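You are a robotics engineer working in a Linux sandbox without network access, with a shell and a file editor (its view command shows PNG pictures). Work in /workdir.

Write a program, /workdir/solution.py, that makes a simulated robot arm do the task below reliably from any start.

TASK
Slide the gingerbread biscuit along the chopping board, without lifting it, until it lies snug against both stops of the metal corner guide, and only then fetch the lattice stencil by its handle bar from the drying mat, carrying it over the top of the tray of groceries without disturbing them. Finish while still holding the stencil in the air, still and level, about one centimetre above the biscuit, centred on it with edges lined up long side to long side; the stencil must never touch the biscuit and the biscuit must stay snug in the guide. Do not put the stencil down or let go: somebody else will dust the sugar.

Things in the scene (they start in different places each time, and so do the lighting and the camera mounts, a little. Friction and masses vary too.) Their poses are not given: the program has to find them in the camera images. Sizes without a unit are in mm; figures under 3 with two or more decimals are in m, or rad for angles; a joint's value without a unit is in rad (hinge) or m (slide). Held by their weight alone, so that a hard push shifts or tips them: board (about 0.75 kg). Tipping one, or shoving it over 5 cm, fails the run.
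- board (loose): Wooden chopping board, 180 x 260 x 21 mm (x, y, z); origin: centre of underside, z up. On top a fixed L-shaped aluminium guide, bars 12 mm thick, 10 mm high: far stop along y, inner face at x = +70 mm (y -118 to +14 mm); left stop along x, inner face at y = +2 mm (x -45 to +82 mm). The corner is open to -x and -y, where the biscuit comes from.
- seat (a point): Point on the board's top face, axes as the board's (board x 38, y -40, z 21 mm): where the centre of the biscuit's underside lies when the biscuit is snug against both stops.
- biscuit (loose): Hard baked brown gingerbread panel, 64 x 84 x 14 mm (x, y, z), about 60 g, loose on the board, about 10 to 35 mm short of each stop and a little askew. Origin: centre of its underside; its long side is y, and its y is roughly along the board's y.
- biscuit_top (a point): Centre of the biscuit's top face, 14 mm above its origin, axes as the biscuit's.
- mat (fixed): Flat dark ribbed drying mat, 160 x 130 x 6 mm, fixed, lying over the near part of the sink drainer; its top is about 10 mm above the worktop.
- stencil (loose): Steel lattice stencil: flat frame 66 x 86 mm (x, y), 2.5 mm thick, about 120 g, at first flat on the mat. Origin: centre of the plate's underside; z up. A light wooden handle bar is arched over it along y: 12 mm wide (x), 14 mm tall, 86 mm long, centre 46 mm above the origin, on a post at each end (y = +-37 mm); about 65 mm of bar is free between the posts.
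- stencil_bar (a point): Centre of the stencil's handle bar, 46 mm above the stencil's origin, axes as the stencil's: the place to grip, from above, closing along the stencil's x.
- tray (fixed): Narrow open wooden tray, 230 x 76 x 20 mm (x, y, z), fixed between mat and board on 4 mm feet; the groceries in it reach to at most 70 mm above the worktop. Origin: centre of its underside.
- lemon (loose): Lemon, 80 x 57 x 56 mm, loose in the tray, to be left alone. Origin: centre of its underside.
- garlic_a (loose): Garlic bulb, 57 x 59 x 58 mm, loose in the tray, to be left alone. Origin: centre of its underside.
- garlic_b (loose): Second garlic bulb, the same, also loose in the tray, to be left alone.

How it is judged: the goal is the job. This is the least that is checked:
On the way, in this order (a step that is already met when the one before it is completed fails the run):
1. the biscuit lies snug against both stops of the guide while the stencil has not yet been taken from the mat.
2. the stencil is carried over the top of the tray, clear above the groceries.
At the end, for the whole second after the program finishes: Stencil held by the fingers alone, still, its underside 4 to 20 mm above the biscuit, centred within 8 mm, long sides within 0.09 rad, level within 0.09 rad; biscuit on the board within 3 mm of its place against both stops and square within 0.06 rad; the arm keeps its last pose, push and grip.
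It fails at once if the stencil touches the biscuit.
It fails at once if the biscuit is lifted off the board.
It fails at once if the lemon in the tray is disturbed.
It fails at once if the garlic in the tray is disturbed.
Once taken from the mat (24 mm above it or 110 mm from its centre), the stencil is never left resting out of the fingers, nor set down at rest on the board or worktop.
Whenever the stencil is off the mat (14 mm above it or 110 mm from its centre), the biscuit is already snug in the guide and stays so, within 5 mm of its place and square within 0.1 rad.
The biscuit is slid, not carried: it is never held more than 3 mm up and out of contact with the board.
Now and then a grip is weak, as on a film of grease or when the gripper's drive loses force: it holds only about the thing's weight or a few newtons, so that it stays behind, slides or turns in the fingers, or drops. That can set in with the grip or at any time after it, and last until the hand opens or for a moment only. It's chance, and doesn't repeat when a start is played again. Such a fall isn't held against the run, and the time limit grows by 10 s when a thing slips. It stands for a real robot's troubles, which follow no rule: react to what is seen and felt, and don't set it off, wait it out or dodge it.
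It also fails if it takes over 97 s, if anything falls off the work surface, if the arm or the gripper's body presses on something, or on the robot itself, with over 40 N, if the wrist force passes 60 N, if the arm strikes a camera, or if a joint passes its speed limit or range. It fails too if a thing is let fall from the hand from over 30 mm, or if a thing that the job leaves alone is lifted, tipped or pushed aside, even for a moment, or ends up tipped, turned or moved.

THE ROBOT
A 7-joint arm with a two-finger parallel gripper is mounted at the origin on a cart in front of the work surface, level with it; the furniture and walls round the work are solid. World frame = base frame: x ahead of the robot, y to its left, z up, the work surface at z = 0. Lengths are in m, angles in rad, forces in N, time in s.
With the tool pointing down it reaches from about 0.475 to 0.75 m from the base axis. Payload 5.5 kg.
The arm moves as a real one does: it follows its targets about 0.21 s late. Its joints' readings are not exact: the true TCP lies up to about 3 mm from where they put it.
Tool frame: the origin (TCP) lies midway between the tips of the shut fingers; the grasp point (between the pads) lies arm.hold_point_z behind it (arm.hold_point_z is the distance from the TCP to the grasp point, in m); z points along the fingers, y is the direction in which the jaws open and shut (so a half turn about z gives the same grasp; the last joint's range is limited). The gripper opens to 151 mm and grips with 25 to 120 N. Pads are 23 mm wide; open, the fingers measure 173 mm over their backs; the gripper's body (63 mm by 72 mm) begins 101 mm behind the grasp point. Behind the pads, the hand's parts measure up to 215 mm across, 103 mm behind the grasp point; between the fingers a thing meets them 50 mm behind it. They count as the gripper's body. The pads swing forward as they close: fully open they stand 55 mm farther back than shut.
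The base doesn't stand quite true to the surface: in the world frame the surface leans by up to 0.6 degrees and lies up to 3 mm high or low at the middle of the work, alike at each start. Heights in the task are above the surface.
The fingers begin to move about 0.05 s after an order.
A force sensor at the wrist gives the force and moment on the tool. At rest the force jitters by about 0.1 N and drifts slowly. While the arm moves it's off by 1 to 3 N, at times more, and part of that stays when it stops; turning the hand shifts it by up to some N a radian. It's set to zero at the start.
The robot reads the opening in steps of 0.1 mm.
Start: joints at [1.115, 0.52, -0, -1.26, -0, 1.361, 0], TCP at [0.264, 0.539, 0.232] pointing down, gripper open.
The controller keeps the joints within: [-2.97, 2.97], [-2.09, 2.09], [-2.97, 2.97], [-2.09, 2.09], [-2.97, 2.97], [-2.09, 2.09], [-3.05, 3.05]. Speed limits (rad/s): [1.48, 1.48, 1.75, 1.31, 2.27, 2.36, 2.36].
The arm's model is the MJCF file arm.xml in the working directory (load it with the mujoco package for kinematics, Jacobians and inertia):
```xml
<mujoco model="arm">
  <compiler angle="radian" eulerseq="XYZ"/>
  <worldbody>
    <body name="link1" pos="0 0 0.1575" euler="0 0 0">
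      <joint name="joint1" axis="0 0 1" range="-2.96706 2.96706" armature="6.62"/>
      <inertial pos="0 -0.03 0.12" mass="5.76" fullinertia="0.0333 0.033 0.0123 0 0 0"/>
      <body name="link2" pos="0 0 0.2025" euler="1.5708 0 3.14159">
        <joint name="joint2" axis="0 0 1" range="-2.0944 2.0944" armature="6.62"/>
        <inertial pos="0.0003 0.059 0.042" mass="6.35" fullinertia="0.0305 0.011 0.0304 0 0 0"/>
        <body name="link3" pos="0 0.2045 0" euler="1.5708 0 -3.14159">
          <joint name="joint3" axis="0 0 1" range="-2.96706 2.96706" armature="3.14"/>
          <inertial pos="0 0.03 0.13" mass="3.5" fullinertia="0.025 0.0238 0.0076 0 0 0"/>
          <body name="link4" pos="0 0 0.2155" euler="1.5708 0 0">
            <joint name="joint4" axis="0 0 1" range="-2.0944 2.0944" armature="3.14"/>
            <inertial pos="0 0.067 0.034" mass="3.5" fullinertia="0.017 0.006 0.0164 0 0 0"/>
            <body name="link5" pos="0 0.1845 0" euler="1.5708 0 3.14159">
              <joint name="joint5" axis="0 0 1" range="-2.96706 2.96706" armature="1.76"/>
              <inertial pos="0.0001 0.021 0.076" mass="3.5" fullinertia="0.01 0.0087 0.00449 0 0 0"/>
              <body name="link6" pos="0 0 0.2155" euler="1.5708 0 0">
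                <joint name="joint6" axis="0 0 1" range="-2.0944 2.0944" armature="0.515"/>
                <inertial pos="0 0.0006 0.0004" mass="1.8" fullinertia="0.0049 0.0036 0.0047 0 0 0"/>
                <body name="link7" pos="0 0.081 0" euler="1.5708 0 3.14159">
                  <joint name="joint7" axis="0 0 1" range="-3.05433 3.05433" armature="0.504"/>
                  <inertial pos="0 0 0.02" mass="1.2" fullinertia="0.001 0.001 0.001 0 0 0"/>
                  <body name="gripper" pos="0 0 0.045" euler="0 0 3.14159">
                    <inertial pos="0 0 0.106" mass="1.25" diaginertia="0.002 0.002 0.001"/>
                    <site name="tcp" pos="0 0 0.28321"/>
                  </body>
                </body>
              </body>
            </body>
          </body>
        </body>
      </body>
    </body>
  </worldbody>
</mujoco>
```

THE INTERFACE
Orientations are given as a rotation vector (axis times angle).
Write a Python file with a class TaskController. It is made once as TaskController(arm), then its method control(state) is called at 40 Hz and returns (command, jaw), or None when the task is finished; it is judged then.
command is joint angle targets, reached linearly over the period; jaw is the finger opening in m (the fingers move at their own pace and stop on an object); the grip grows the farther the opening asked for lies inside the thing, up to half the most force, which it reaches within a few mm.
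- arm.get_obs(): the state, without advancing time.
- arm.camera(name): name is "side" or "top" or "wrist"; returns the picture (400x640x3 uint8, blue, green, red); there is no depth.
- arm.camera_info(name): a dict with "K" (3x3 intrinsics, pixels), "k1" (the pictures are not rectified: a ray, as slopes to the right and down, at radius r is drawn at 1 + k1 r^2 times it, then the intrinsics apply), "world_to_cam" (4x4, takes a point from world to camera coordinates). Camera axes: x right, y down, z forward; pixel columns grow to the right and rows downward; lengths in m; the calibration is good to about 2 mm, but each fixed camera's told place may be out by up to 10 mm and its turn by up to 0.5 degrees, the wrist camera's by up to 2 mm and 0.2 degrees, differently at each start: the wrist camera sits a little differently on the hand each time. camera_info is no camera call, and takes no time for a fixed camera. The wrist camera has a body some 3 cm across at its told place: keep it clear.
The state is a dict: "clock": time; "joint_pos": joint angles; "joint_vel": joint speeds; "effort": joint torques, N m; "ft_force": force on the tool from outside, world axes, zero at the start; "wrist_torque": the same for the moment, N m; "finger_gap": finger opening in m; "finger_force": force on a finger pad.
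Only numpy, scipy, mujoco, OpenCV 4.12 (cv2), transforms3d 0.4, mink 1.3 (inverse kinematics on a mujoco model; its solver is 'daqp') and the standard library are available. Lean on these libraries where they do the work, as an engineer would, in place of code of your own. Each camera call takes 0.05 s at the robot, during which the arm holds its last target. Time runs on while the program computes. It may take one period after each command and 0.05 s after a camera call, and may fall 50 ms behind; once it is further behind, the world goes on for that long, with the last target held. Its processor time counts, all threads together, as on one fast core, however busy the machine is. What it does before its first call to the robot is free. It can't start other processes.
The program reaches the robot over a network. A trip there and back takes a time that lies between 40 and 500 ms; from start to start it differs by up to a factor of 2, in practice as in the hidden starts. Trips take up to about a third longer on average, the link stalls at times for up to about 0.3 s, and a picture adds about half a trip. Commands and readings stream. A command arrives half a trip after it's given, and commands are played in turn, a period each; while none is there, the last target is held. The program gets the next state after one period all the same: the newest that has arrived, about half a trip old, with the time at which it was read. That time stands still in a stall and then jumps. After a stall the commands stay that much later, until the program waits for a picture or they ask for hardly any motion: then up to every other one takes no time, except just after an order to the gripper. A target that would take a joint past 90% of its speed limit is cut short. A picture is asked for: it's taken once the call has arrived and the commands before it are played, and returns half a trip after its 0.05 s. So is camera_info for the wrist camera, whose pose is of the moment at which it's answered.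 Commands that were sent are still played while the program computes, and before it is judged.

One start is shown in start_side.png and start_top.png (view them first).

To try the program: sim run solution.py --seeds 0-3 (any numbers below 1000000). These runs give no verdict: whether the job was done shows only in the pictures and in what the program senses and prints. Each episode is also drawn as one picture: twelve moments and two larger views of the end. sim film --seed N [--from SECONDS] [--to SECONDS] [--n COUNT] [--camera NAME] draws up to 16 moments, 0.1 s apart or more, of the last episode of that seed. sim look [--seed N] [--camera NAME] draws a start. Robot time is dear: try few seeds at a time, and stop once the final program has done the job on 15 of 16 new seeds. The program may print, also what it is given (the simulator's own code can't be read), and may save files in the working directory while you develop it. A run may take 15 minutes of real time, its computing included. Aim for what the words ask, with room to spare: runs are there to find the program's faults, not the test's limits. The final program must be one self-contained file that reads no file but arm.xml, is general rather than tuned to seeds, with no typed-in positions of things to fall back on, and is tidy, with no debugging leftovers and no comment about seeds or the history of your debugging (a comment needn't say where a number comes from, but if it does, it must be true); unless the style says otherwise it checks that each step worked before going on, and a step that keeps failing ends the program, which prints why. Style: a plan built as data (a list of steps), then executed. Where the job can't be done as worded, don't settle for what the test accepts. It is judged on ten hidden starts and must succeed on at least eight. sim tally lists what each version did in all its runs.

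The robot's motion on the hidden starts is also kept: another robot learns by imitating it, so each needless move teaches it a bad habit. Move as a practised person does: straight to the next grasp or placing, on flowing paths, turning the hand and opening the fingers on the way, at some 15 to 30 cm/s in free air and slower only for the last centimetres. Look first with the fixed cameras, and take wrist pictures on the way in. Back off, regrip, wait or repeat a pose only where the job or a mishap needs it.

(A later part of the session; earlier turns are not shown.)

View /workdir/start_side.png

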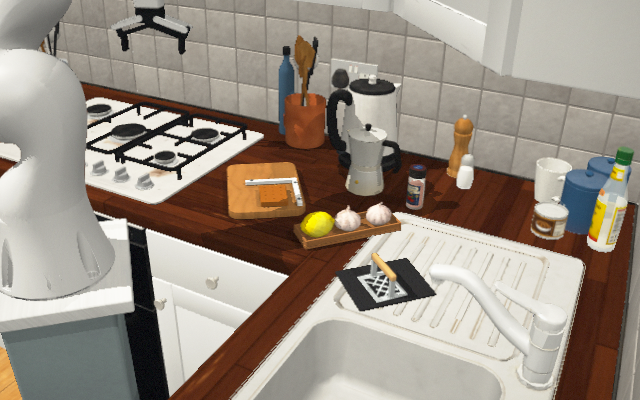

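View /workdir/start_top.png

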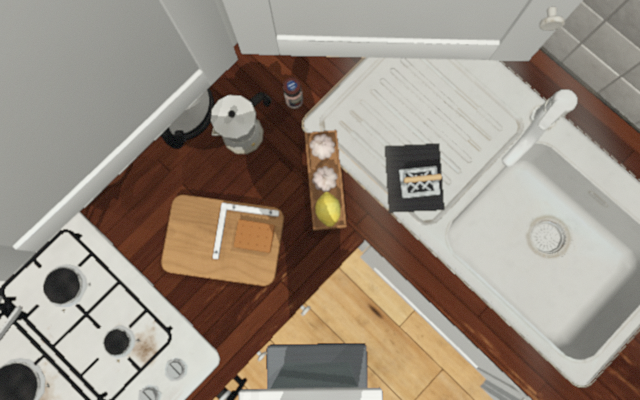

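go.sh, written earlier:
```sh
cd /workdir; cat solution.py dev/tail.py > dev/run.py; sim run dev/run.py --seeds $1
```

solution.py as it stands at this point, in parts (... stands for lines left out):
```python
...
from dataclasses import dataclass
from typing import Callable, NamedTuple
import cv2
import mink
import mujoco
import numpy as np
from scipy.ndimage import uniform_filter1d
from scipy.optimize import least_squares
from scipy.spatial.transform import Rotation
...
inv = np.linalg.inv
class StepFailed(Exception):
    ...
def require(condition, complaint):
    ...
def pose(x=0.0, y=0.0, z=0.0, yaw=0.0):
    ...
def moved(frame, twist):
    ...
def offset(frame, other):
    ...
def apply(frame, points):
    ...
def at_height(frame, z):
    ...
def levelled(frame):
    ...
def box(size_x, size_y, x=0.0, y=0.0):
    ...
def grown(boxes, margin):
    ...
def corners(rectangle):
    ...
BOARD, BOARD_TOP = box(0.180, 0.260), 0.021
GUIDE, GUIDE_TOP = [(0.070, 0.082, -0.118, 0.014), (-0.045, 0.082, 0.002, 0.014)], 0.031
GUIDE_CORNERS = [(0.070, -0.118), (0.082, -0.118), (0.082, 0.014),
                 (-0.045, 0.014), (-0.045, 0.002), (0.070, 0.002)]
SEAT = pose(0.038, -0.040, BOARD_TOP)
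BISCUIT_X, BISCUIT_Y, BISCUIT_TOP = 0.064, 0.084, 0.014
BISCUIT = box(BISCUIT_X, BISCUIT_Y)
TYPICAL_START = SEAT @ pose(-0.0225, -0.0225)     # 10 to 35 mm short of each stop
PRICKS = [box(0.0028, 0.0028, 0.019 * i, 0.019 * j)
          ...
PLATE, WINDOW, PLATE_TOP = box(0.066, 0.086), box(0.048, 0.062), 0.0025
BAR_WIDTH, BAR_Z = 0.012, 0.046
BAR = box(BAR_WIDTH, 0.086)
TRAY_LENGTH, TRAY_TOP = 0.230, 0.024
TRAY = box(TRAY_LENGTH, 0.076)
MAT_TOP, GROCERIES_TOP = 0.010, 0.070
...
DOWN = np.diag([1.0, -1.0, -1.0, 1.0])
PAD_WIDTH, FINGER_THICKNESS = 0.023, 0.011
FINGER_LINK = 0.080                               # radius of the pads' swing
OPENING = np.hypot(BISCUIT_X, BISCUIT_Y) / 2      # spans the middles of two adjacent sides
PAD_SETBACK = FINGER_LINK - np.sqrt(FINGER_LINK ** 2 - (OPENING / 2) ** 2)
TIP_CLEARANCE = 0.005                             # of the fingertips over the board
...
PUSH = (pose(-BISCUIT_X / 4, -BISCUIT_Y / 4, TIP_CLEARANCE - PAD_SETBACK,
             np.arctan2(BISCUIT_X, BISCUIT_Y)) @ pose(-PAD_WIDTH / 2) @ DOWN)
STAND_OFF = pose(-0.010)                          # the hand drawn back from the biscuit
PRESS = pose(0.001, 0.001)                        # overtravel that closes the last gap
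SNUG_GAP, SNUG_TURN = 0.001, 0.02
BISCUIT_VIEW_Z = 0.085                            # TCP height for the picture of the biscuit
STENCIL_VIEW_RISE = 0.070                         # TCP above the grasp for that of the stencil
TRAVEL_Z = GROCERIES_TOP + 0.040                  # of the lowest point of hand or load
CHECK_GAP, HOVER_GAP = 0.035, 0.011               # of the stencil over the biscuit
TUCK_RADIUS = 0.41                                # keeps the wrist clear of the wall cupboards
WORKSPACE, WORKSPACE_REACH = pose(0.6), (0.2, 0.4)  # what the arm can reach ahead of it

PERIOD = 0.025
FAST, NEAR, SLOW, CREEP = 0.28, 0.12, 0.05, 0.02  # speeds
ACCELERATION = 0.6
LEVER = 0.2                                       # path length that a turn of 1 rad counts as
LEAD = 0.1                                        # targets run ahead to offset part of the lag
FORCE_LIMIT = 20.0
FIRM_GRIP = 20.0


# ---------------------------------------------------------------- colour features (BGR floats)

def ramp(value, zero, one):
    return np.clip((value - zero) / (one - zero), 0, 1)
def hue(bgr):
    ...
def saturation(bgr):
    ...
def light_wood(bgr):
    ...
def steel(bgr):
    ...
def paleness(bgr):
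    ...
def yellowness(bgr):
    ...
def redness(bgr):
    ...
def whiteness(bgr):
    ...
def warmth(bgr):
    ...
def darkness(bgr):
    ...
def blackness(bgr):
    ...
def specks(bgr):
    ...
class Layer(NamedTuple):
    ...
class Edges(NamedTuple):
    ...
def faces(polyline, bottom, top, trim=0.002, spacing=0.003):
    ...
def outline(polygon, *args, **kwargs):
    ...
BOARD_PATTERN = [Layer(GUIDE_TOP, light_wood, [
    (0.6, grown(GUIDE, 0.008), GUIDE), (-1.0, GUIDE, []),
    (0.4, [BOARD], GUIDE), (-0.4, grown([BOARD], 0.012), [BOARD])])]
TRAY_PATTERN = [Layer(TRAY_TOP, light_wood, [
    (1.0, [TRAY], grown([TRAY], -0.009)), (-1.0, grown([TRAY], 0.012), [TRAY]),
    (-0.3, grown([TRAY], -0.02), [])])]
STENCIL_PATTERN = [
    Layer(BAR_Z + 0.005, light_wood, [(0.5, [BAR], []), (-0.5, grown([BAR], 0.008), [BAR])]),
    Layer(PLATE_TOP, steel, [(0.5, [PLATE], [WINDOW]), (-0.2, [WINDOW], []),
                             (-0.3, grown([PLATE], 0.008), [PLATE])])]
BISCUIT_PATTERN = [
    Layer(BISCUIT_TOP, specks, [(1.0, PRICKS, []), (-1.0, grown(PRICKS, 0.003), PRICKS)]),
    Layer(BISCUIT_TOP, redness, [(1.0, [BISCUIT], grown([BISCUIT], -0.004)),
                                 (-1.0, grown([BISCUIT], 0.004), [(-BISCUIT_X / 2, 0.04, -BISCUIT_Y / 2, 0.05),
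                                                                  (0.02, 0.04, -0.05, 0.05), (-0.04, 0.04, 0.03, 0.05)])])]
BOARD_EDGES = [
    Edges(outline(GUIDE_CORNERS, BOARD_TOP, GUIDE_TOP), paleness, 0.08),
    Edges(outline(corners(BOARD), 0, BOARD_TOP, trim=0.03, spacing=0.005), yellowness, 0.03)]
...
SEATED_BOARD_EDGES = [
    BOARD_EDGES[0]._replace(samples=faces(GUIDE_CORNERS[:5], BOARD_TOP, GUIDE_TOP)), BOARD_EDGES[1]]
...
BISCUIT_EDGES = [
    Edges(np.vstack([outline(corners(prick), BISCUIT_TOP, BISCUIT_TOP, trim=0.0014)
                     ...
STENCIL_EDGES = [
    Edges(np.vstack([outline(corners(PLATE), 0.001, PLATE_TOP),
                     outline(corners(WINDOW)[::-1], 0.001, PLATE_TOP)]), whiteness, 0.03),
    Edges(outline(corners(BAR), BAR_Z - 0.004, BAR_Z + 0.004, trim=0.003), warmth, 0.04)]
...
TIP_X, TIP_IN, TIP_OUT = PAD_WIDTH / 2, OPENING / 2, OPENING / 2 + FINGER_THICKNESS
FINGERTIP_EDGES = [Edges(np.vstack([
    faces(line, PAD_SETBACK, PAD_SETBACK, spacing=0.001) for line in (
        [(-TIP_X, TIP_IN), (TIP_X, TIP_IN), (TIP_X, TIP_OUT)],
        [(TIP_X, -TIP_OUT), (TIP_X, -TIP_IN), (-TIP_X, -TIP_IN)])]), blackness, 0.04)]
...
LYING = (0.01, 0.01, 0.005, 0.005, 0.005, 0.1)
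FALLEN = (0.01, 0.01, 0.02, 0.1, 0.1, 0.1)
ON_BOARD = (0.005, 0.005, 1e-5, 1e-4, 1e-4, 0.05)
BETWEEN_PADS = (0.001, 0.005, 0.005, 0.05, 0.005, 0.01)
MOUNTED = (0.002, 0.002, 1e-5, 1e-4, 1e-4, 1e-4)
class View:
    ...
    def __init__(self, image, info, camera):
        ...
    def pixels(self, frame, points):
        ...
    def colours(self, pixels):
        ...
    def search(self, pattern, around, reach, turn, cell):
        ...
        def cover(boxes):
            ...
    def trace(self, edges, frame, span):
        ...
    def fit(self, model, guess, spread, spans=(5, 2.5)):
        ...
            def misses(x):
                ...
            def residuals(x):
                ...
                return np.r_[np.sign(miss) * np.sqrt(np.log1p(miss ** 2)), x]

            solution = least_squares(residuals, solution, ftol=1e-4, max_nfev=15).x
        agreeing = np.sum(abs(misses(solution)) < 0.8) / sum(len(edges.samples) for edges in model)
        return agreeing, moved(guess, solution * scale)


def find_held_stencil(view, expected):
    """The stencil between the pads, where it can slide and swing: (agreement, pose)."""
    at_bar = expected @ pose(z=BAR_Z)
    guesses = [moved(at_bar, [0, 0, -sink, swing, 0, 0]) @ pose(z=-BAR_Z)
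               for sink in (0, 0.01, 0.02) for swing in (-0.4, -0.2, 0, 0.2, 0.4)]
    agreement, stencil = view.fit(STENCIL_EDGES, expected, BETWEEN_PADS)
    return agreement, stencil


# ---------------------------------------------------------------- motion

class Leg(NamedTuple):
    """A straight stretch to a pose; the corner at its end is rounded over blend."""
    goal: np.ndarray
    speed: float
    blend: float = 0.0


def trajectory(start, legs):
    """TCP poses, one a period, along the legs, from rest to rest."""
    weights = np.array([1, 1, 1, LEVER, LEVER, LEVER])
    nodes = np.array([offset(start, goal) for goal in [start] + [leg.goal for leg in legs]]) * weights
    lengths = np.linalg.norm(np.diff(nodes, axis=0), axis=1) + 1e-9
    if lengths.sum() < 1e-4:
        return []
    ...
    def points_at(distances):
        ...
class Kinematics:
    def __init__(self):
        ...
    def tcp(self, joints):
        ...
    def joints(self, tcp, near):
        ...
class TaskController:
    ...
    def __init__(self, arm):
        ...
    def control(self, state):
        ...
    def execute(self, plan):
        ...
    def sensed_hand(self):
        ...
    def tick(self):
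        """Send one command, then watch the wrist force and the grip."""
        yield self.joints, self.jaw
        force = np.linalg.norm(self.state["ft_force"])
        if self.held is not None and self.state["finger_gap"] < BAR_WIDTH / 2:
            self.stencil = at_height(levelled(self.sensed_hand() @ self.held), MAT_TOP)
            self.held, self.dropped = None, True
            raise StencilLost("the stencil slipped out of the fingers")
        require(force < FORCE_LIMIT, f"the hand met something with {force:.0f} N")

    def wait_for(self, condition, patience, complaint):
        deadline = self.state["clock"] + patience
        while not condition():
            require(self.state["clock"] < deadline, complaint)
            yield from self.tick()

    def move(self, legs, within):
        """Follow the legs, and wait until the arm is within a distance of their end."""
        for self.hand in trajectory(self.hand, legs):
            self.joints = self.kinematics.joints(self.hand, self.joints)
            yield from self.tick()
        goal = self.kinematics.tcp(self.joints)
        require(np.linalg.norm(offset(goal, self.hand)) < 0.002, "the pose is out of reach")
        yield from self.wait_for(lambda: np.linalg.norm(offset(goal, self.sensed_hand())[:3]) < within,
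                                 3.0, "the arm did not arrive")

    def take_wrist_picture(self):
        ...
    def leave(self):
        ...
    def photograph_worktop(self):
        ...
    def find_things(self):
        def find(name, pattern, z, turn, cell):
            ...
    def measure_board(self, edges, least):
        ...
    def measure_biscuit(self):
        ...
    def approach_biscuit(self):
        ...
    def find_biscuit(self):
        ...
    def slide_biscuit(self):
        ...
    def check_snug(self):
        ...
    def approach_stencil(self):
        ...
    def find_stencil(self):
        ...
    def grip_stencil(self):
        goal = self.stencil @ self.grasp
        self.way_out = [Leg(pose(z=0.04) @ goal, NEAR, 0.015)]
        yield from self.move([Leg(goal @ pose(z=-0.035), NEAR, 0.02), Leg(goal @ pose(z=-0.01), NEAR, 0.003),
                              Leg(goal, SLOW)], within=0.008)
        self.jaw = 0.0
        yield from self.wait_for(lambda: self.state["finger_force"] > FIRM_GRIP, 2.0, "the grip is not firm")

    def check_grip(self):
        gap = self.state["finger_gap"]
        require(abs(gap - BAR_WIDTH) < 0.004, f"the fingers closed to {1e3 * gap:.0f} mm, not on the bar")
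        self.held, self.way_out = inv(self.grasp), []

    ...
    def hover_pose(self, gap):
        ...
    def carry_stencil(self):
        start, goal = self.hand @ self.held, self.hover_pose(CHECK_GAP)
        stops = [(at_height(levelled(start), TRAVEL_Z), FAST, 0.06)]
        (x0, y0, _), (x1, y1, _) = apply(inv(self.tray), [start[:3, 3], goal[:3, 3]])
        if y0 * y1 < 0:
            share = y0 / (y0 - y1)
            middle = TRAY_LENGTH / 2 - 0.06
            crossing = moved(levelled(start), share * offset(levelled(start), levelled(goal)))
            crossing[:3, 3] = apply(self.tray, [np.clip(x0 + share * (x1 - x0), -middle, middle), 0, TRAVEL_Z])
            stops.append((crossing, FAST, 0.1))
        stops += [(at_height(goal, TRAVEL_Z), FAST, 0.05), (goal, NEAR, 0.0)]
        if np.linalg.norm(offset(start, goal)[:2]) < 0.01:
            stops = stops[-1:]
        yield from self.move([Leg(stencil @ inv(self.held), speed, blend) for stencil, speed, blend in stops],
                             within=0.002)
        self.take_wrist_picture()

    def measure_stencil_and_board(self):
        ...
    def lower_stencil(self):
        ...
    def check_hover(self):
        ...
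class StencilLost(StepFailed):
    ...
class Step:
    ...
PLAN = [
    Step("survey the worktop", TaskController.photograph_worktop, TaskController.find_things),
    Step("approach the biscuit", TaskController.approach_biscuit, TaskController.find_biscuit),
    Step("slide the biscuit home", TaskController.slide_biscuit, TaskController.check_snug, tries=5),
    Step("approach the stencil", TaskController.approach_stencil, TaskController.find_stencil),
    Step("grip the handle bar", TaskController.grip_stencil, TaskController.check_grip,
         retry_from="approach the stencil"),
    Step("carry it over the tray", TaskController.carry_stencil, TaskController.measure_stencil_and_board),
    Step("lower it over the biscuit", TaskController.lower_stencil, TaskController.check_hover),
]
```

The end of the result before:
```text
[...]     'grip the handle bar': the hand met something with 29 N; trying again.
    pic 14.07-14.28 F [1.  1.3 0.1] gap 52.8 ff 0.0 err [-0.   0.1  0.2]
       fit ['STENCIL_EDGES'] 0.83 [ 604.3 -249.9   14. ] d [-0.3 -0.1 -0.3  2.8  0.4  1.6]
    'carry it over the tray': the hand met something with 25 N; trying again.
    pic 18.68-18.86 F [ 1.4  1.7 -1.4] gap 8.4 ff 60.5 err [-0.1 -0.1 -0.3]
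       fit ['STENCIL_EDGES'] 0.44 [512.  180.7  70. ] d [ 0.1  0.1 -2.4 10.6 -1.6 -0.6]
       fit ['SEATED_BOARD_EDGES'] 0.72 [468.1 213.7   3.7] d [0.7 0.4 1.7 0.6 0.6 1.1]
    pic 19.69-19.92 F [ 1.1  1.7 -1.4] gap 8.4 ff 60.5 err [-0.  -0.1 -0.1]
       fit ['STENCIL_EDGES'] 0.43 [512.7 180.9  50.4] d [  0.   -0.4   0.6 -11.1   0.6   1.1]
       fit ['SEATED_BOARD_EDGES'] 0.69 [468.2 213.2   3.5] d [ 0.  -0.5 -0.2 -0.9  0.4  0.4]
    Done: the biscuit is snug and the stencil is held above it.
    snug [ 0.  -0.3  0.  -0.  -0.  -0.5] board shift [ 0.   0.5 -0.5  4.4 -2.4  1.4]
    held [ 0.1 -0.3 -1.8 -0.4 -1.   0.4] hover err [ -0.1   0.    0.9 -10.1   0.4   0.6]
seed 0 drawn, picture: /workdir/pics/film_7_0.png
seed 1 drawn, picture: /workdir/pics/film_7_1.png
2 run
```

```bash
cd /workdir; cat > dev/t8.py <<'E'
import sys;sys.path.insert(0,'.')
from solution import *
import pickle,glob
np.set_printoptions(precision=1,suppress=True,linewidth=160)
k=Kinematics();fs=sorted(glob.glob('dev/r_*.pkl'))
d=pickle.load(open(fs[int(sys.argv[1])],'rb'))
for st,q,j in d['log'][::int(sys.argv[4]) if len(sys.argv)>4 else 1]:
    if float(sys.argv[2])<st['clock']<float(sys.argv[3]): print(f"{st['clock']:.3f}",k.tcp(st['joint_pos'])[:3,3]*1e3,k.tcp(q)[:3,3]*1e3,st['ft_force'],f"{st['finger_gap']*1e3:.1f} {st['finger_force']:.1f} {j*1e3:.0f}")
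E
python dev/t8.py 1 14.9 16.3; sim film --seed 1 --from 9.4 --to 10.4 --n 9 --camera wrist
```

View /workdir/pics/film_7_1.png

```text
14.925 [ 600.  -250.2   82.9] [ 604.1 -250.1   45.8] [1.1 0.8 0.2] 52.8 0.0 53
14.958 [ 600.9 -250.2   79.2] [ 604.1 -250.1   44.7] [ 0.9  0.5 -0. ] 52.8 0.0 53
14.975 [ 601.2 -250.2   77.3] [ 604.1 -250.1   44. ] [1.3 0.9 0.4] 52.8 0.0 53
15.000 [ 601.7 -250.3   74.5] [ 604.1 -250.1   43.3] [1.6 0.5 0.9] 52.8 0.0 53
15.033 [ 602.3 -250.3   70.6] [ 604.1 -250.1   42.5] [1.4 0.4 0.2] 52.8 0.0 53
15.058 [ 602.7 -250.3   67.8] [ 604.1 -250.1   42. ] [1.4 1.5 0.2] 52.8 0.0 53
15.083 [ 602.9 -250.2   64.9] [ 604.1 -250.1   42. ] [1.4 0.8 0.1] 52.8 0.0 53
15.108 [ 603.2 -250.2   62.2] [ 604.1 -250.1   42. ] [ 1.   0.5 -0.2] 52.8 0.0 53
15.133 [ 603.3 -250.2   59.5] [ 604.1 -250.1   42. ] [ 1.   0.8 -0.7] 52.8 0.0 53
15.158 [ 603.5 -250.2   57.1] [ 604.1 -250.1   42. ] [ 1.   1.  -0.9] 52.8 0.0 53
15.175 [ 603.5 -250.2   55.6] [ 604.1 -250.1   42. ] [ 1.1  1.  -1.3] 52.8 0.0 53
15.200 [ 603.6 -250.2   53.6] [ 604.1 -250.1   42. ] [ 0.9  0.8 -1.5] 52.8 0.0 53
15.233 [ 603.8 -250.1   51.2] [ 604.1 -250.1   42. ] [ 0.8  1.3 -1.1] 52.8 0.0 53
15.258 [ 603.8 -250.1   49.6] [ 604.1 -250.1   42. ] [ 1.1  1.5 -1. ] 52.8 0.0 53
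15.283 [ 603.8 -250.1   48.3] [ 604.1 -250.1   42. ] [ 0.9  1.6 -0.9] 52.8 0.0 0
15.300 [ 603.9 -250.1   47.5] [ 604.1 -250.1   42. ] [ 0.8  1.5 -1. ] 52.8 0.0 0
15.325 [ 603.9 -250.1   46.5] [ 604.1 -250.1   42. ] [ 1.1  1.  -1. ] 52.8 0.0 0
15.358 [ 603.9 -250.1   45.4] [ 604.1 -250.1   42. ] [ 1.3  0.8 -0.4] 52.8 0.0 0
15.367 [ 603.9 -250.1   45.1] [ 604.1 -250.1   42. ] [ 1.3  0.7 -0.4] 52.8 0.0 0
15.392 [ 604.  -250.1   44.5] [ 604.1 -250.1   42. ] [ 1.2  1.  -0.1] 52.8 0.0 0
15.433 [ 604.  -250.1   43.7] [ 604.1 -250.1   42. ] [1.  1.  0.1] 52.8 0.0 0
15.458 [ 604.  -250.1   43.4] [ 604.1 -250.1   42. ] [ 1.1  1.  -0.2] 50.2 0.0 0
15.483 [ 604.1 -250.1   43.1] [ 604.1 -250.1   42. ] [ 1.1  0.9 -0.1] 46.4 0.0 0
15.508 [ 604.1 -250.1   42.9] [ 604.1 -250.1   42. ] [ 1.2  1.2 -0.2] 42.5 0.0 0
15.525 [ 604.1 -250.1   42.8] [ 604.1 -250.1   42. ] [ 1.   1.1 -0.2] 39.8 0.0 0
15.533 [ 604.1 -250.1   42.7] [ 604.1 -250.1   42. ] [ 1.   1.1 -0.2] 38.5 0.0 0
15.533 [ 604.1 -250.1   42.7] [ 604.1 -250.1   42. ] [ 1.   1.1 -0.2] 38.5 0.0 0
15.600 [ 604.1 -250.1   42.4] [ 604.1 -250.1   42. ] [ 1.   1.  -0.2] 27.8 0.0 0
15.608 [ 604.1 -250.1   42.4] [ 604.1 -250.1   42. ] [ 1.1  1.1 -0.2] 26.6 0.0 0
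15.633 [ 604.1 -250.1   42.3] [ 604.1 -250.1   42. ] [ 1.   1.  -0.3] 22.5 0.0 0
15.675 [ 604.1 -250.1   42.2] [ 604.1 -250.1   42. ] [ 0.9  1.  -0.1] 15.8 0.0 0
15.708 [ 604.3 -250.1   42.2] [ 604.1 -250.1   42.5] [ 7.7  1.5 13.1] 10.8 22.4 0
15.717 [ 604.4 -250.1   42.3] [ 604.1 -250.1   43. ] [-1.8  3.  24.8] 9.8 40.8 0
15.742 [ 604.4 -250.1   42.6] [ 604.1 -250.1   43.3] [-1.4  2.6 13.2] 8.7 60.2 0
15.783 [ 604.4 -250.1   42.6] [ 604.1 -250.1   44.1] [-0.8  2.5 13.6] 8.7 60.3 0
15.800 [ 604.4 -250.1   42.6] [ 604.1 -250.1   45.2] [-0.7  2.5 13.8] 8.7 60.3 0
15.825 [ 604.4 -250.1   42.6] [ 604.1 -250.1   47. ] [-0.8  2.6 13.9] 8.7 60.3 0
15.850 [ 604.4 -250.1   42.6] [ 604.1 -250.1   49.1] [-0.8  2.6 14.3] 8.7 60.4 0
15.875 [ 604.4 -250.1   42.6] [ 604.2 -250.1   51.7] [-0.9  2.6 14.2] 8.7 60.4 0
15.908 [ 604.4 -250.1   42.6] [ 604.2 -250.1   54.9] [-0.9  2.7 14.2] 8.7 60.4 0
15.933 [ 604.4 -250.1   42.6] [ 604.2 -250.1   58.6] [-0.7  2.5 12.8] 8.7 60.4 0
15.958 [ 604.4 -250.1   42.6] [ 604.2 -250.1   62.5] [-0.4  2.3 10.1] 8.7 60.0 0
15.983 [ 604.3 -250.1   42.7] [ 604.2 -250.1   66.9] [0.4 2.  6.5] 8.5 60.1 0
16.008 [ 604.3 -250.1   42.7] [ 604.2 -250.    71.5] [1.6 1.3 1.1] 8.5 60.3 0
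16.033 [ 604.3 -250.1   42.9] [ 604.2 -250.    76.6] [ 0.7  1.1 -2.1] 8.4 60.5 0
16.050 [ 604.2 -250.1   43. ] [ 604.2 -250.    82. ] [ 0.7  1.  -2.6] 8.4 60.5 0
16.083 [ 604.1 -250.    43.6] [ 604.1 -249.6   87.8] [ 0.7  0.7 -2.8] 8.4 60.5 0
16.108 [ 604.  -250.    44.3] [ 604.  -248.8   93.9] [ 0.5  0.6 -2.9] 8.4 60.5 0
16.108 [ 604.  -250.    44.3] [ 603.7 -247.6  100. ] [ 0.5  0.6 -2.9] 8.4 60.5 0
16.133 [ 604.  -250.    45.4] [ 603.4 -245.9  105.6] [ 0.5  0.8 -3.2] 8.4 60.5 0
16.183 [ 603.9 -250.    48.5] [ 602.9 -243.8  110.6] [ 0.3  1.5 -2.9] 8.4 60.4 0
16.208 [ 603.9 -250.    50.5] [ 602.5 -241.6  114.9] [ 0.6  1.2 -3.3] 8.4 60.4 0
16.233 [ 604.  -250.    52.9] [ 602.  -239.3  118.4] [ 0.8  1.6 -3.2] 8.4 60.4 0
16.258 [ 604.  -250.    55.7] [ 601.5 -236.9  121.3] [ 1.1  1.5 -3. ] 8.4 60.4 0
16.283 [ 604.  -250.    58.9] [ 601.  -234.5  123.9] [ 1.   1.4 -3.4] 8.4 60.4 0
picture: /workdir/pics/part_1_1.png
```

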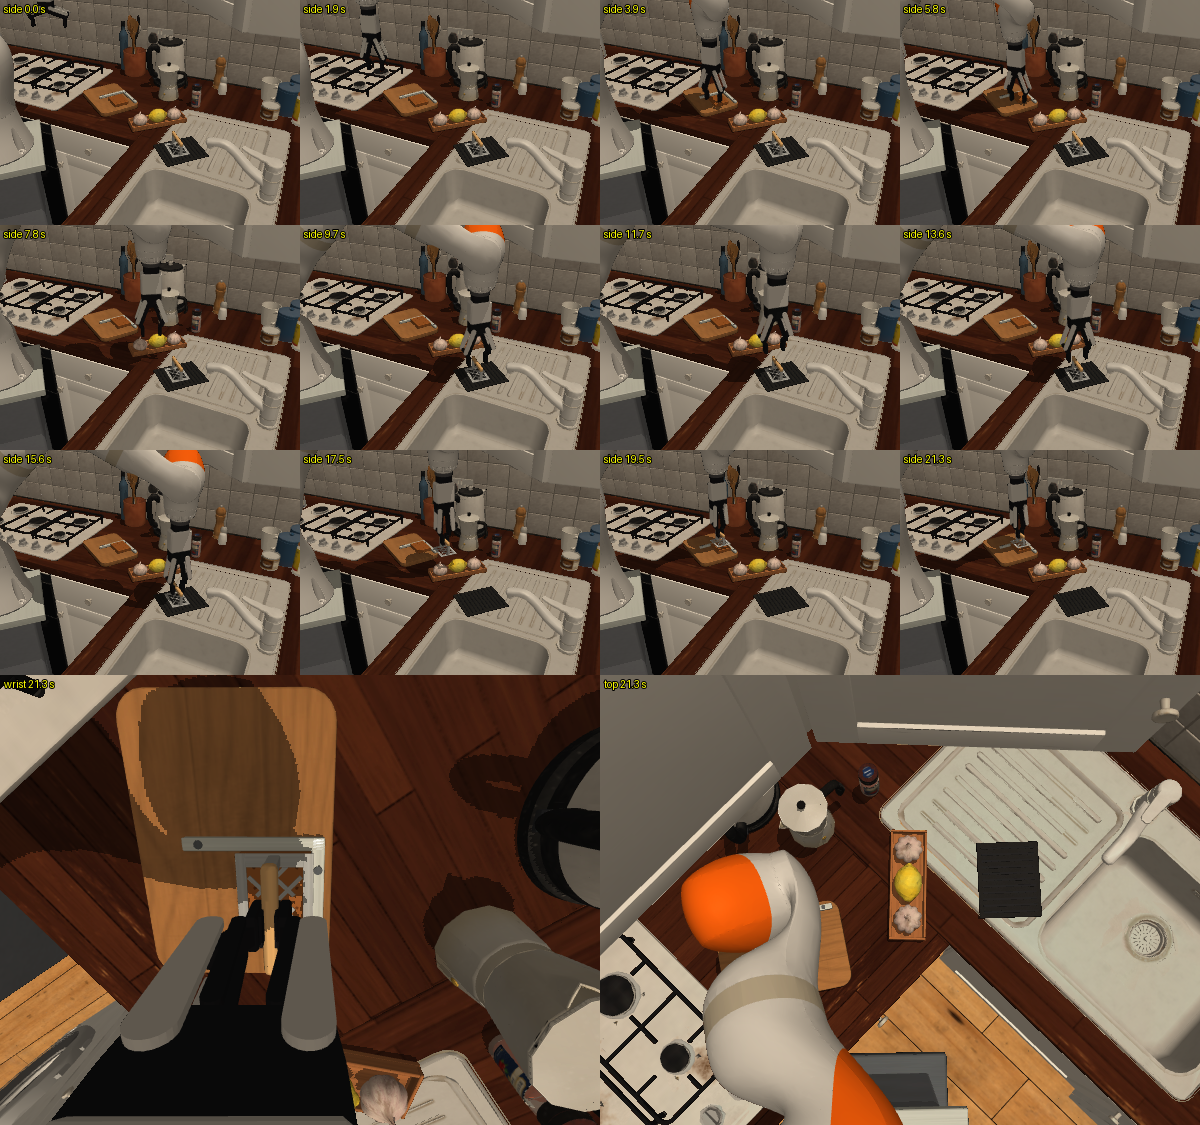

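```bash
cd /workdir; python - <<'E'
s=open('solution.py').read()
a=s.index("def find_held_stencil");b=s.index("# ---------------------------------------------------------------- motion")
s=s[:a]+'''def find_held_stencil(view, expected):
    """The stencil between the pads, where it may have slid along the bar, sunk or
    swung: (agreement, pose). All such slips are rated and the best one is refined."""
    slide, sink, swing = (axis.ravel() for axis in np.meshgrid(
        np.linspace(-0.012, 0.012, 13), np.linspace(-0.004, 0.024, 8), np.linspace(-0.48, 0.48, 25)))
    turns = Rotation.from_euler("x", swing).as_matrix()
    shifts = np.column_stack([0 * slide, slide, BAR_Z - sink]) - turns[:, :, 2] * BAR_Z
    rating = -np.sqrt((slide / 0.012) ** 2 + (sink / 0.024) ** 2 + (swing / 0.48) ** 2)
    for samples, feature, contrast in STENCIL_EDGES:
        points = samples[::2, :3] + np.outer(samples[::2, 6], [0, 0, 0.5])
        inside, outside = (
            feature(view.colours(view.pixels(
                expected, (points + side * samples[::2, 3:6]) @ turns.transpose(0, 2, 1) + shifts[:, None])))
            for side in (-0.0012, 0.0012))
        rating += np.clip((inside - outside) / (4 * contrast), -1, 1).sum(1)
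    best = rating.argmax()
    return view.fit(STENCIL_EDGES, moved(expected, [*shifts[best], swing[best], 0, 0]), BETWEEN_PADS, (3, 2))


'''+s[b:]
s=s.replace("FIRM_GRIP = 20.0","LIGHT_JAW = BAR_WIDTH - 0.0015                    # a first grip that hardly presses on the mat\nFIRM_GRIP = 10.0")
s=s.replace('''        yield self.joints, self.jaw
        force = np.linalg.norm(self.state["ft_force"])
        if self.held is not None and self.state["finger_gap"] < BAR_WIDTH / 2:''','''        before = np.linalg.norm(self.state["ft_force"])
        yield self.joints, self.jaw
        force = np.linalg.norm(self.state["ft_force"])
        if self.held is not None and self.state["finger_gap"] < BAR_WIDTH / 2:''')
s=s.replace('''        require(force < FORCE_LIMIT, f"the hand met something with {force:.0f} N")
''','''        if before < FORCE_LIMIT <= force:
            self.joints, self.hand = self.state["joint_pos"], self.sensed_hand()
            raise StepFailed(f"the hand met something with {force:.0f} N")
''')
s=s.replace("FORCE_LIMIT = 20.0","FORCE_LIMIT = 25.0")
s=s.replace('''    def move(self, legs, within):
        """Follow the legs, and wait until the arm is within a distance of their end."""
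        for self.hand in trajectory(self.hand, legs):
''','''    def move(self, legs, within, squeeze_above=np.inf):
        """Follow the legs, and wait until the arm is within a distance of their end.
        The grip is tightened fully once the hand's target passes the given height."""
        for self.hand in trajectory(self.hand, legs):
            if self.hand[2, 3] > squeeze_above:
                self.jaw = 0.0
''')
s=s.replace("        self.jaw = 0.0\n        yield from self.wait_for(lambda: self.state[\"finger_f","        self.jaw = LIGHT_JAW\n        yield from self.wait_for(lambda: self.state[\"finger_f")
s=s.replace('''for stencil, speed, blend in stops],
                             within=0.002)''','''for stencil, speed, blend in stops],
                             within=0.002, squeeze_above=self.hand[2, 3] + 0.01)''')
s=s.replace("abs(gap - BAR_WIDTH) < 0.004","abs(gap - BAR_WIDTH) < 0.005")
open('solution.py','w').write(s)
E
cat > dev/t9.py <<'E'
import sys;sys.path.insert(0,'.')
from solution import *
import pickle,glob,time
np.set_printoptions(precision=1,suppress=True,linewidth=160)
fs=sorted(glob.glob('dev/r_*.pkl'));O=[]
G=pose(z=.028,yaw=np.pi/2)@DOWN
for i in sys.argv[1:]:
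  d=pickle.load(open(fs[int(i)],'rb'))
  for p in [p for p in d['pics'] if p['held'] is not None][-2:]:
    v=View(p['im'],p['lens'],p['cam']);t0=time.process_time();E=p['hand']@inv(G)
    a,T=find_held_stencil(v,E);print(i,round(a,2),offset(E,T)*1e3,round(time.process_time()-t0,3))
    im=cv2.resize(p['im'][110:270,230:370],None,fx=4,fy=4,interpolation=cv2.INTER_CUBIC)
    for e in STENCIL_EDGES:
        P,N,U=v.trace(e,T,2)
        for u,w,n in zip(U,v.pixels(T,P),N): cv2.circle(im,tuple(np.round((u-[230,110]+.5)*4-.5).astype(int)),1,(0,255,0) if abs((u-w)@n)<1 else (255,0,0),-1)
    O.append(im)
while len(O)%4 and len(O)>4:O.append(O[0]*0)
cv2.imwrite('m.png',np.vstack([np.hstack(O[i:i+4]) for i in range(0,len(O),4)]))
E
sh dev/go.sh 2-4; python dev/t9.py 1 2 3 4
```

View /workdir/m.png

```text
seed 2: ran (21.64 s, 0.71 s of it while the program computed)
  peaks (forces smoothed over 0.04 s; joint_speed as a share of its limit): {'wrist_N': 5.86, 'joint_speed': 0.61}
  printed:
    pic 3.40-3.70 F [-0.4 -0.7  0.2] gap 52.8 ff 0.0 err [-0.  -0.1 -0. ]
       fit ['FINGERTIP_EDGES'] 0.88 [430.5  90.6  85. ] d [-1.1 -0.6  0.   0.  -0.  -0. ]
       fit ['BOARD_EDGES'] 0.89 [456.6 180.    2.1] d [ 1.4  0.8  2.1 -4.6 -4.3 -4.1]
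       fit ['BISCUIT_EDGES'] 0.98 [465.  118.8  23.5] d [-0.2  0.4  0.  -0.  -0.  10.3]
       biscuit [ -19.6  -19.1    0.    -0.    -0.  -106.4]
    pic 6.22-6.53 F [-2.  -1.9  0.5] gap 52.8 ff 0.7 err [-0.3 -0.   0. ]
       fit ['SEATED_BOARD_EDGES'] 0.79 [456.9 180.6   1.5] d [ 0.2  0.7 -0.6  2.5  0.3  2.8]
       fit ['BISCUIT_EDGES'] 0.86 [487.9 134.7  22.7] d [ 0.5  0.2  0.  -0.  -0.   0.1]
       biscuit [-0.  -0.3  0.  -0.  -0.   0.1]
    pic 9.52-9.82 F [ 0.   0.5 -0.1] gap 52.8 ff 0.0 err [ 0.1 -0.   0. ]
       fit ['STENCIL_EDGES'] 0.85 [ 598.  -227.5   12.6] d [ 1.   0.5  2.6  3.9 -9.2 -8.2]
    pic 14.22-14.55 F [ 0.1  0.3 -1.5] gap 8.5 ff 62.2 err [-0. -0. -0.]
       fit ['STENCIL_EDGES'] 0.51 [489.9 151.5  69. ] d [ -0.5   0.9   1.  -29.4   6.5  -0.7]
       fit ['SEATED_BOARD_EDGES'] 0.69 [457.5 180.9   3.6] d [ 0.6  0.4  2.1  3.7  1.5 -0.1]
    pic 15.67-15.98 F [ 0.1  0.4 -1.5] gap 8.5 ff 62.3 err [ 0.  -0.1  0. ]
       fit ['STENCIL_EDGES'] 0.50 [486.3 119.2  51.8] d [ 0.5 -2.3 -1.9 -0.2 -7.2 -1.1]
       fit ['SEATED_BOARD_EDGES'] 0.70 [457.6 180.7   2.9] d [ 0.1 -0.2 -0.6  0.9  1.1 -0.4]
    'lower it over the biscuit': the stencil is off by [  0.3 -16.    3. ] mm and [-0. -0. -0.] rad; trying again.
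    pic 16.94-17.26 F [ 0.1  0.2 -1.6] gap 8.5 ff 62.3 err [-0.1 -0.   0. ]
       fit ['STENCIL_EDGES'] 0.52 [490.6 149.9  47.1] d [  -0.3   -3.5   -6.4 -124.1    2.6   -4.2]
       fit ['SEATED_BOARD_EDGES'] 0.68 [457.6 180.9   3.1] d [-0.   0.2  0.2  1.3  0.8 -0.1]
    'lower it over the biscuit': the stencil is off by [-0.4 14.9 -1.9] mm and [ 0.1  0.  -0. ] rad; trying again.
    pic 18.34-18.67 F [ 0.1  0.5 -1.5] gap 8.5 ff 62.3 err [ 0.1 -0.   0.1]
       fit ['STENCIL_EDGES'] 0.48 [486.5 120.5  52.3] d [  0.4  -1.4   3.2 -35.4  -4.1   3.1]
       fit ['SEATED_BOARD_EDGES'] 0.70 [457.3 180.1   2.7] d [-0.1 -0.8 -0.4 -1.7 -0.5  0.1]
    'lower it over the biscuit': the stencil is off by [  0.4 -14.1   3.7] mm and [-0.1 -0.   0. ] rad; trying again.
    pic 19.83-20.17 F [ 0.1  0.1 -1.6] gap 8.5 ff 62.3 err [-0.1 -0.1  0. ]
       fit ['STENCIL_EDGES'] 0.54 [490.5 149.5  47.5] d [ -0.3  -0.4  -1.7 -76.4   3.4  -4.5]
       fit ['SEATED_BOARD_EDGES'] 0.68 [457.6 181.    3.2] d [ 0.1  0.9  0.5  2.2 -0.1 -0.8]
    Giving up: 'lower it over the biscuit' failed 4 times: the stencil is off by [-0.4 14.4 -1.6] mm and [ 0.1  0.  -0. ] rad.
    snug [-0.  -0.3  0.  -0.  -0.   0.1] board shift [ 0.2  0.7 -0.6  2.5  0.3  2.8]
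    held [-0.2 15.4 -2.4 94.6  2.1 -6.2] hover err [-0.4 14.4 -1.6 81.   4.  -3.4]
seed 3: stopped at 16.42 s: the arm or the gripper's body pressed on something with over 40 N (arm wrist2 on wall_unit_m_c8) (16.42 s, 0.38 s of it while the program computed)
  peaks (forces smoothed over 0.04 s; joint_speed as a share of its limit): {'wrist_N': 6.28, 'joint_speed': 0.62}
  printed:
    pic 3.29-3.55 F [ 0.  -0.4 -0.1] gap 52.8 ff 0.0 err [ 0.  -0.1 -0. ]
       fit ['FINGERTIP_EDGES'] 0.88 [435.6  70.8  85. ] d [ 0.1 -0.   0.  -0.   0.  -0. ]
       fit ['BOARD_EDGES'] 0.84 [448.6 177.1   3.2] d [  1.1   1.1   3.2  -4.6   0.4 -19.4]
       fit ['BISCUIT_EDGES'] 0.95 [462.  113.3  24.5] d [-0.3  0.1 -0.   0.  -0.  -0.2]
       biscuit [-26.8 -24.4  -0.    0.   -0.  -77.9]
    pic 6.10-6.36 F [-1.1 -1.8  0.5] gap 52.8 ff 0.9 err [-0.3 -0.   0. ]
       fit ['SEATED_BOARD_EDGES'] 0.78 [449.2 177.8   2.9] d [-1.4  0.7 -0.3  1.2  2.4  3. ]
       fit ['BISCUIT_EDGES'] 0.93 [488.4 139.   24. ] d [ 0.1  0.2  0.   0.  -0.  -0.1]
       biscuit [-0.4 -0.3  0.   0.  -0.  -0.1]
    pic 9.57-9.82 F [-0.8  0.2 -0.2] gap 52.8 ff 0.0 err [0.1 0.  0. ]
       fit ['STENCIL_EDGES'] 0.84 [ 617.7 -252.3   13.6] d [ 0.4  0.5  3.6  2.2 -5.3 29.4]
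    pic 14.25-14.51 F [-0.5  0.2 -1.3] gap 8.4 ff 62.0 err [-0.1 -0.  -0.1]
       fit ['STENCIL_EDGES'] 0.43 [487.8 159.9  69.9] d [ -0.2  -2.3  -1.3 -14.9   6.5  -5.7]
       fit ['SEATED_BOARD_EDGES'] 0.67 [449.3 178.3   4.1] d [0.1 0.5 1.1 1.9 1.4 0.7]
seed 4: ran (23.19 s, 0.65 s of it while the program computed)
  peaks (forces smoothed over 0.04 s; joint_speed as a share of its limit): {'wrist_N': 5.89, 'joint_speed': 0.6}
  printed:
    pic 3.03-3.24 F [-0.3  1.6 -0.1] gap 52.8 ff 0.0 err [-0.1 -0.2 -0.1]
       fit ['FINGERTIP_EDGES'] 0.88 [447.9  99.8  85.1] d [ 0.8 -0.2  0.  -0.   0.  -0. ]
       fit ['BOARD_EDGES'] 0.87 [486.7 190.8   1.5] d [ 0.8 -0.1  1.5 -4.5  1.9 -5.5]
       fit ['BISCUIT_EDGES'] 0.97 [493.8 123.3  22.7] d [-0.4  0.  -0.   0.  -0.   2.4]
       biscuit [-19.9 -25.5  -0.    0.   -0.  -75.4]
    pic 5.74-5.97 F [-1.9  0.   0.7] gap 52.8 ff 0.9 err [-0.4  0.   0. ]
       fit ['SEATED_BOARD_EDGES'] 0.78 [486.7 191.2   0.5] d [ 0.   0.5 -0.9  2.9 -1.4  2. ]
       fit ['BISCUIT_EDGES'] 0.90 [517.5 145.2  21.6] d [ 0.3  0.1 -0.   0.  -0.   4. ]
       biscuit [-0.2 -0.4 -0.   0.  -0.   4. ]
    pic 8.92-9.16 F [ 0.6 -0.5  0.1] gap 52.8 ff 0.0 err [ 0.1 -0.1  0. ]
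       fit ['STENCIL_EDGES'] 0.80 [ 623.8 -229.3   11.7] d [ 0.2 -0.   1.7  3.9 -3.2 21.9]
    'carry it over the tray': the stencil slipped out of the fingers; trying again.
    pic 12.03-12.24 F [ 0.8 -0.3 -0.1] gap 52.8 ff 0.0 err [ 0.2  0.1 -0.1]
       fit ['STENCIL_EDGES'] 0.85 [ 623.4 -229.    12.3] d [-0.3 -0.2  2.3 13.2 -6.4 14.7]
    pic 16.59-16.82 F [ 0.5 -0.5 -1.1] gap 8.5 ff 62.3 err [-0.1 -0.  -0.2]
       fit ['STENCIL_EDGES'] 0.45 [520.  162.1  67. ] d [  -0.4   -3.5   -4.8 -146.3    3.8   -1.4]
       fit ['SEATED_BOARD_EDGES'] 0.69 [487.4 190.9   2.2] d [ 0.7 -0.2  1.6  1.8  0.7  1.1]
    pic 17.98-18.18 F [ 0.7 -0.4 -0.9] gap 8.5 ff 62.4 err [ 0.1 -0.1 -0.1]
       fit ['STENCIL_EDGES'] 0.47 [516.2 129.2  52.4] d [  0.5  -0.8  -0.1 -16.6  -2.6   0.4]
       fit ['SEATED_BOARD_EDGES'] 0.72 [487.3 190.3   2.1] d [ 0.1 -0.6 -0.1  3.8  4.6 -2.1]
    'lower it over the biscuit': the stencil is off by [  0.2 -15.3   4.8] mm and [-0.1 -0.   0. ] rad; trying again.
    pic 19.20-19.38 F [ 0.4 -0.6 -1.2] gap 8.5 ff 62.4 err [-0.2 -0.1 -0. ]
       fit ['STENCIL_EDGES'] 0.50 [520.8 159.7  47.1] d [  -0.2   -2.6   -5.5 -108.1   -0.5   -3.8]
       fit ['SEATED_BOARD_EDGES'] 0.70 [487.5 191.    1.9] d [ 0.   0.8 -0.2  0.9 -1.9  0.9]
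    'lower it over the biscuit': the stencil is off by [-0.2 14.7 -0.6] mm and [ 0.1  0.  -0. ] rad; trying again.
    pic 20.38-20.59 F [ 0.7 -0.2 -0.9] gap 8.5 ff 62.4 err [ 0.2 -0.1  0.1]
       fit ['STENCIL_EDGES'] 0.47 [516.3 130.1  50.3] d [  0.3  -1.6  -1.4 -53.4  -0.5   3. ]
       fit ['SEATED_BOARD_EDGES'] 0.70 [487.1 189.9   1.8] d [-0.1 -1.2 -0.1 -2.3 -0.2 -0.6]
    'lower it over the biscuit': the stencil is off by [  0.4 -14.1   2.8] mm and [-0.1 -0.   0. ] rad; trying again.
    pic 21.57-21.78 F [ 0.4 -0.4 -1. ] gap 8.5 ff 62.4 err [-0.2 -0.1  0. ]
       fit ['STENCIL_EDGES'] 0.50 [520.6 159.6  47.4] d [  -0.1   -2.3   -5.1 -105.4   -0.8   -3.1]
       fit ['SEATED_BOARD_EDGES'] 0.70 [487.5 191.1   2. ] d [ 0.2  1.2  0.2  2.1 -0.5  1.3]
    Giving up: 'lower it over the biscuit' failed 4 times: the stencil is off by [-0.4 14.5 -0.4] mm and [ 0.1  0.  -0. ] rad.
    snug [-0.2 -0.4 -0.   0.  -0.   4. ] board shift [ 0.   0.5 -0.9  2.9 -1.4  2. ]
    held [ -0.1  15.9  -1.8 130.    0.6  -4.3] hover err [ -0.4  14.5  -0.4 130.7   0.2  -4.6]
seed 2 drawn, picture: /workdir/pics/film_10_2.png
seed 3 drawn, picture: /workdir/pics/film_10_3.png
seed 4 drawn, picture: /workdir/pics/film_10_4.png
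3 run
1 0.46 [ -0.1  21.   -1.8 365.6   5.1 -10.1] 0.087
1 0.5 [ -0.1  14.8  -2.5 120.1   2.4  -7.8] 0.081
2 0.5 [ 0.   0.1 -1.3 10.1 -1.8 -1.7] 0.081
2 0.53 [ -0.2  15.5  -2.3 101.6   2.1  -6. ] 0.088
3 0.47 [ 0.1 -0.  -1.5 -5.4  0.7 -0. ] 0.083
3 0.5 [ -0.1  15.9  -1.8 129.3   0.3  -4.1] 0.086
Traceback (most recent call last):
  File "/workdir/dev/t9.py", line 8, in <module>
    d=pickle.load(open(fs[int(i)],'rb'))
                       ~~^^^^^^^^
IndexError: list index out of range
```

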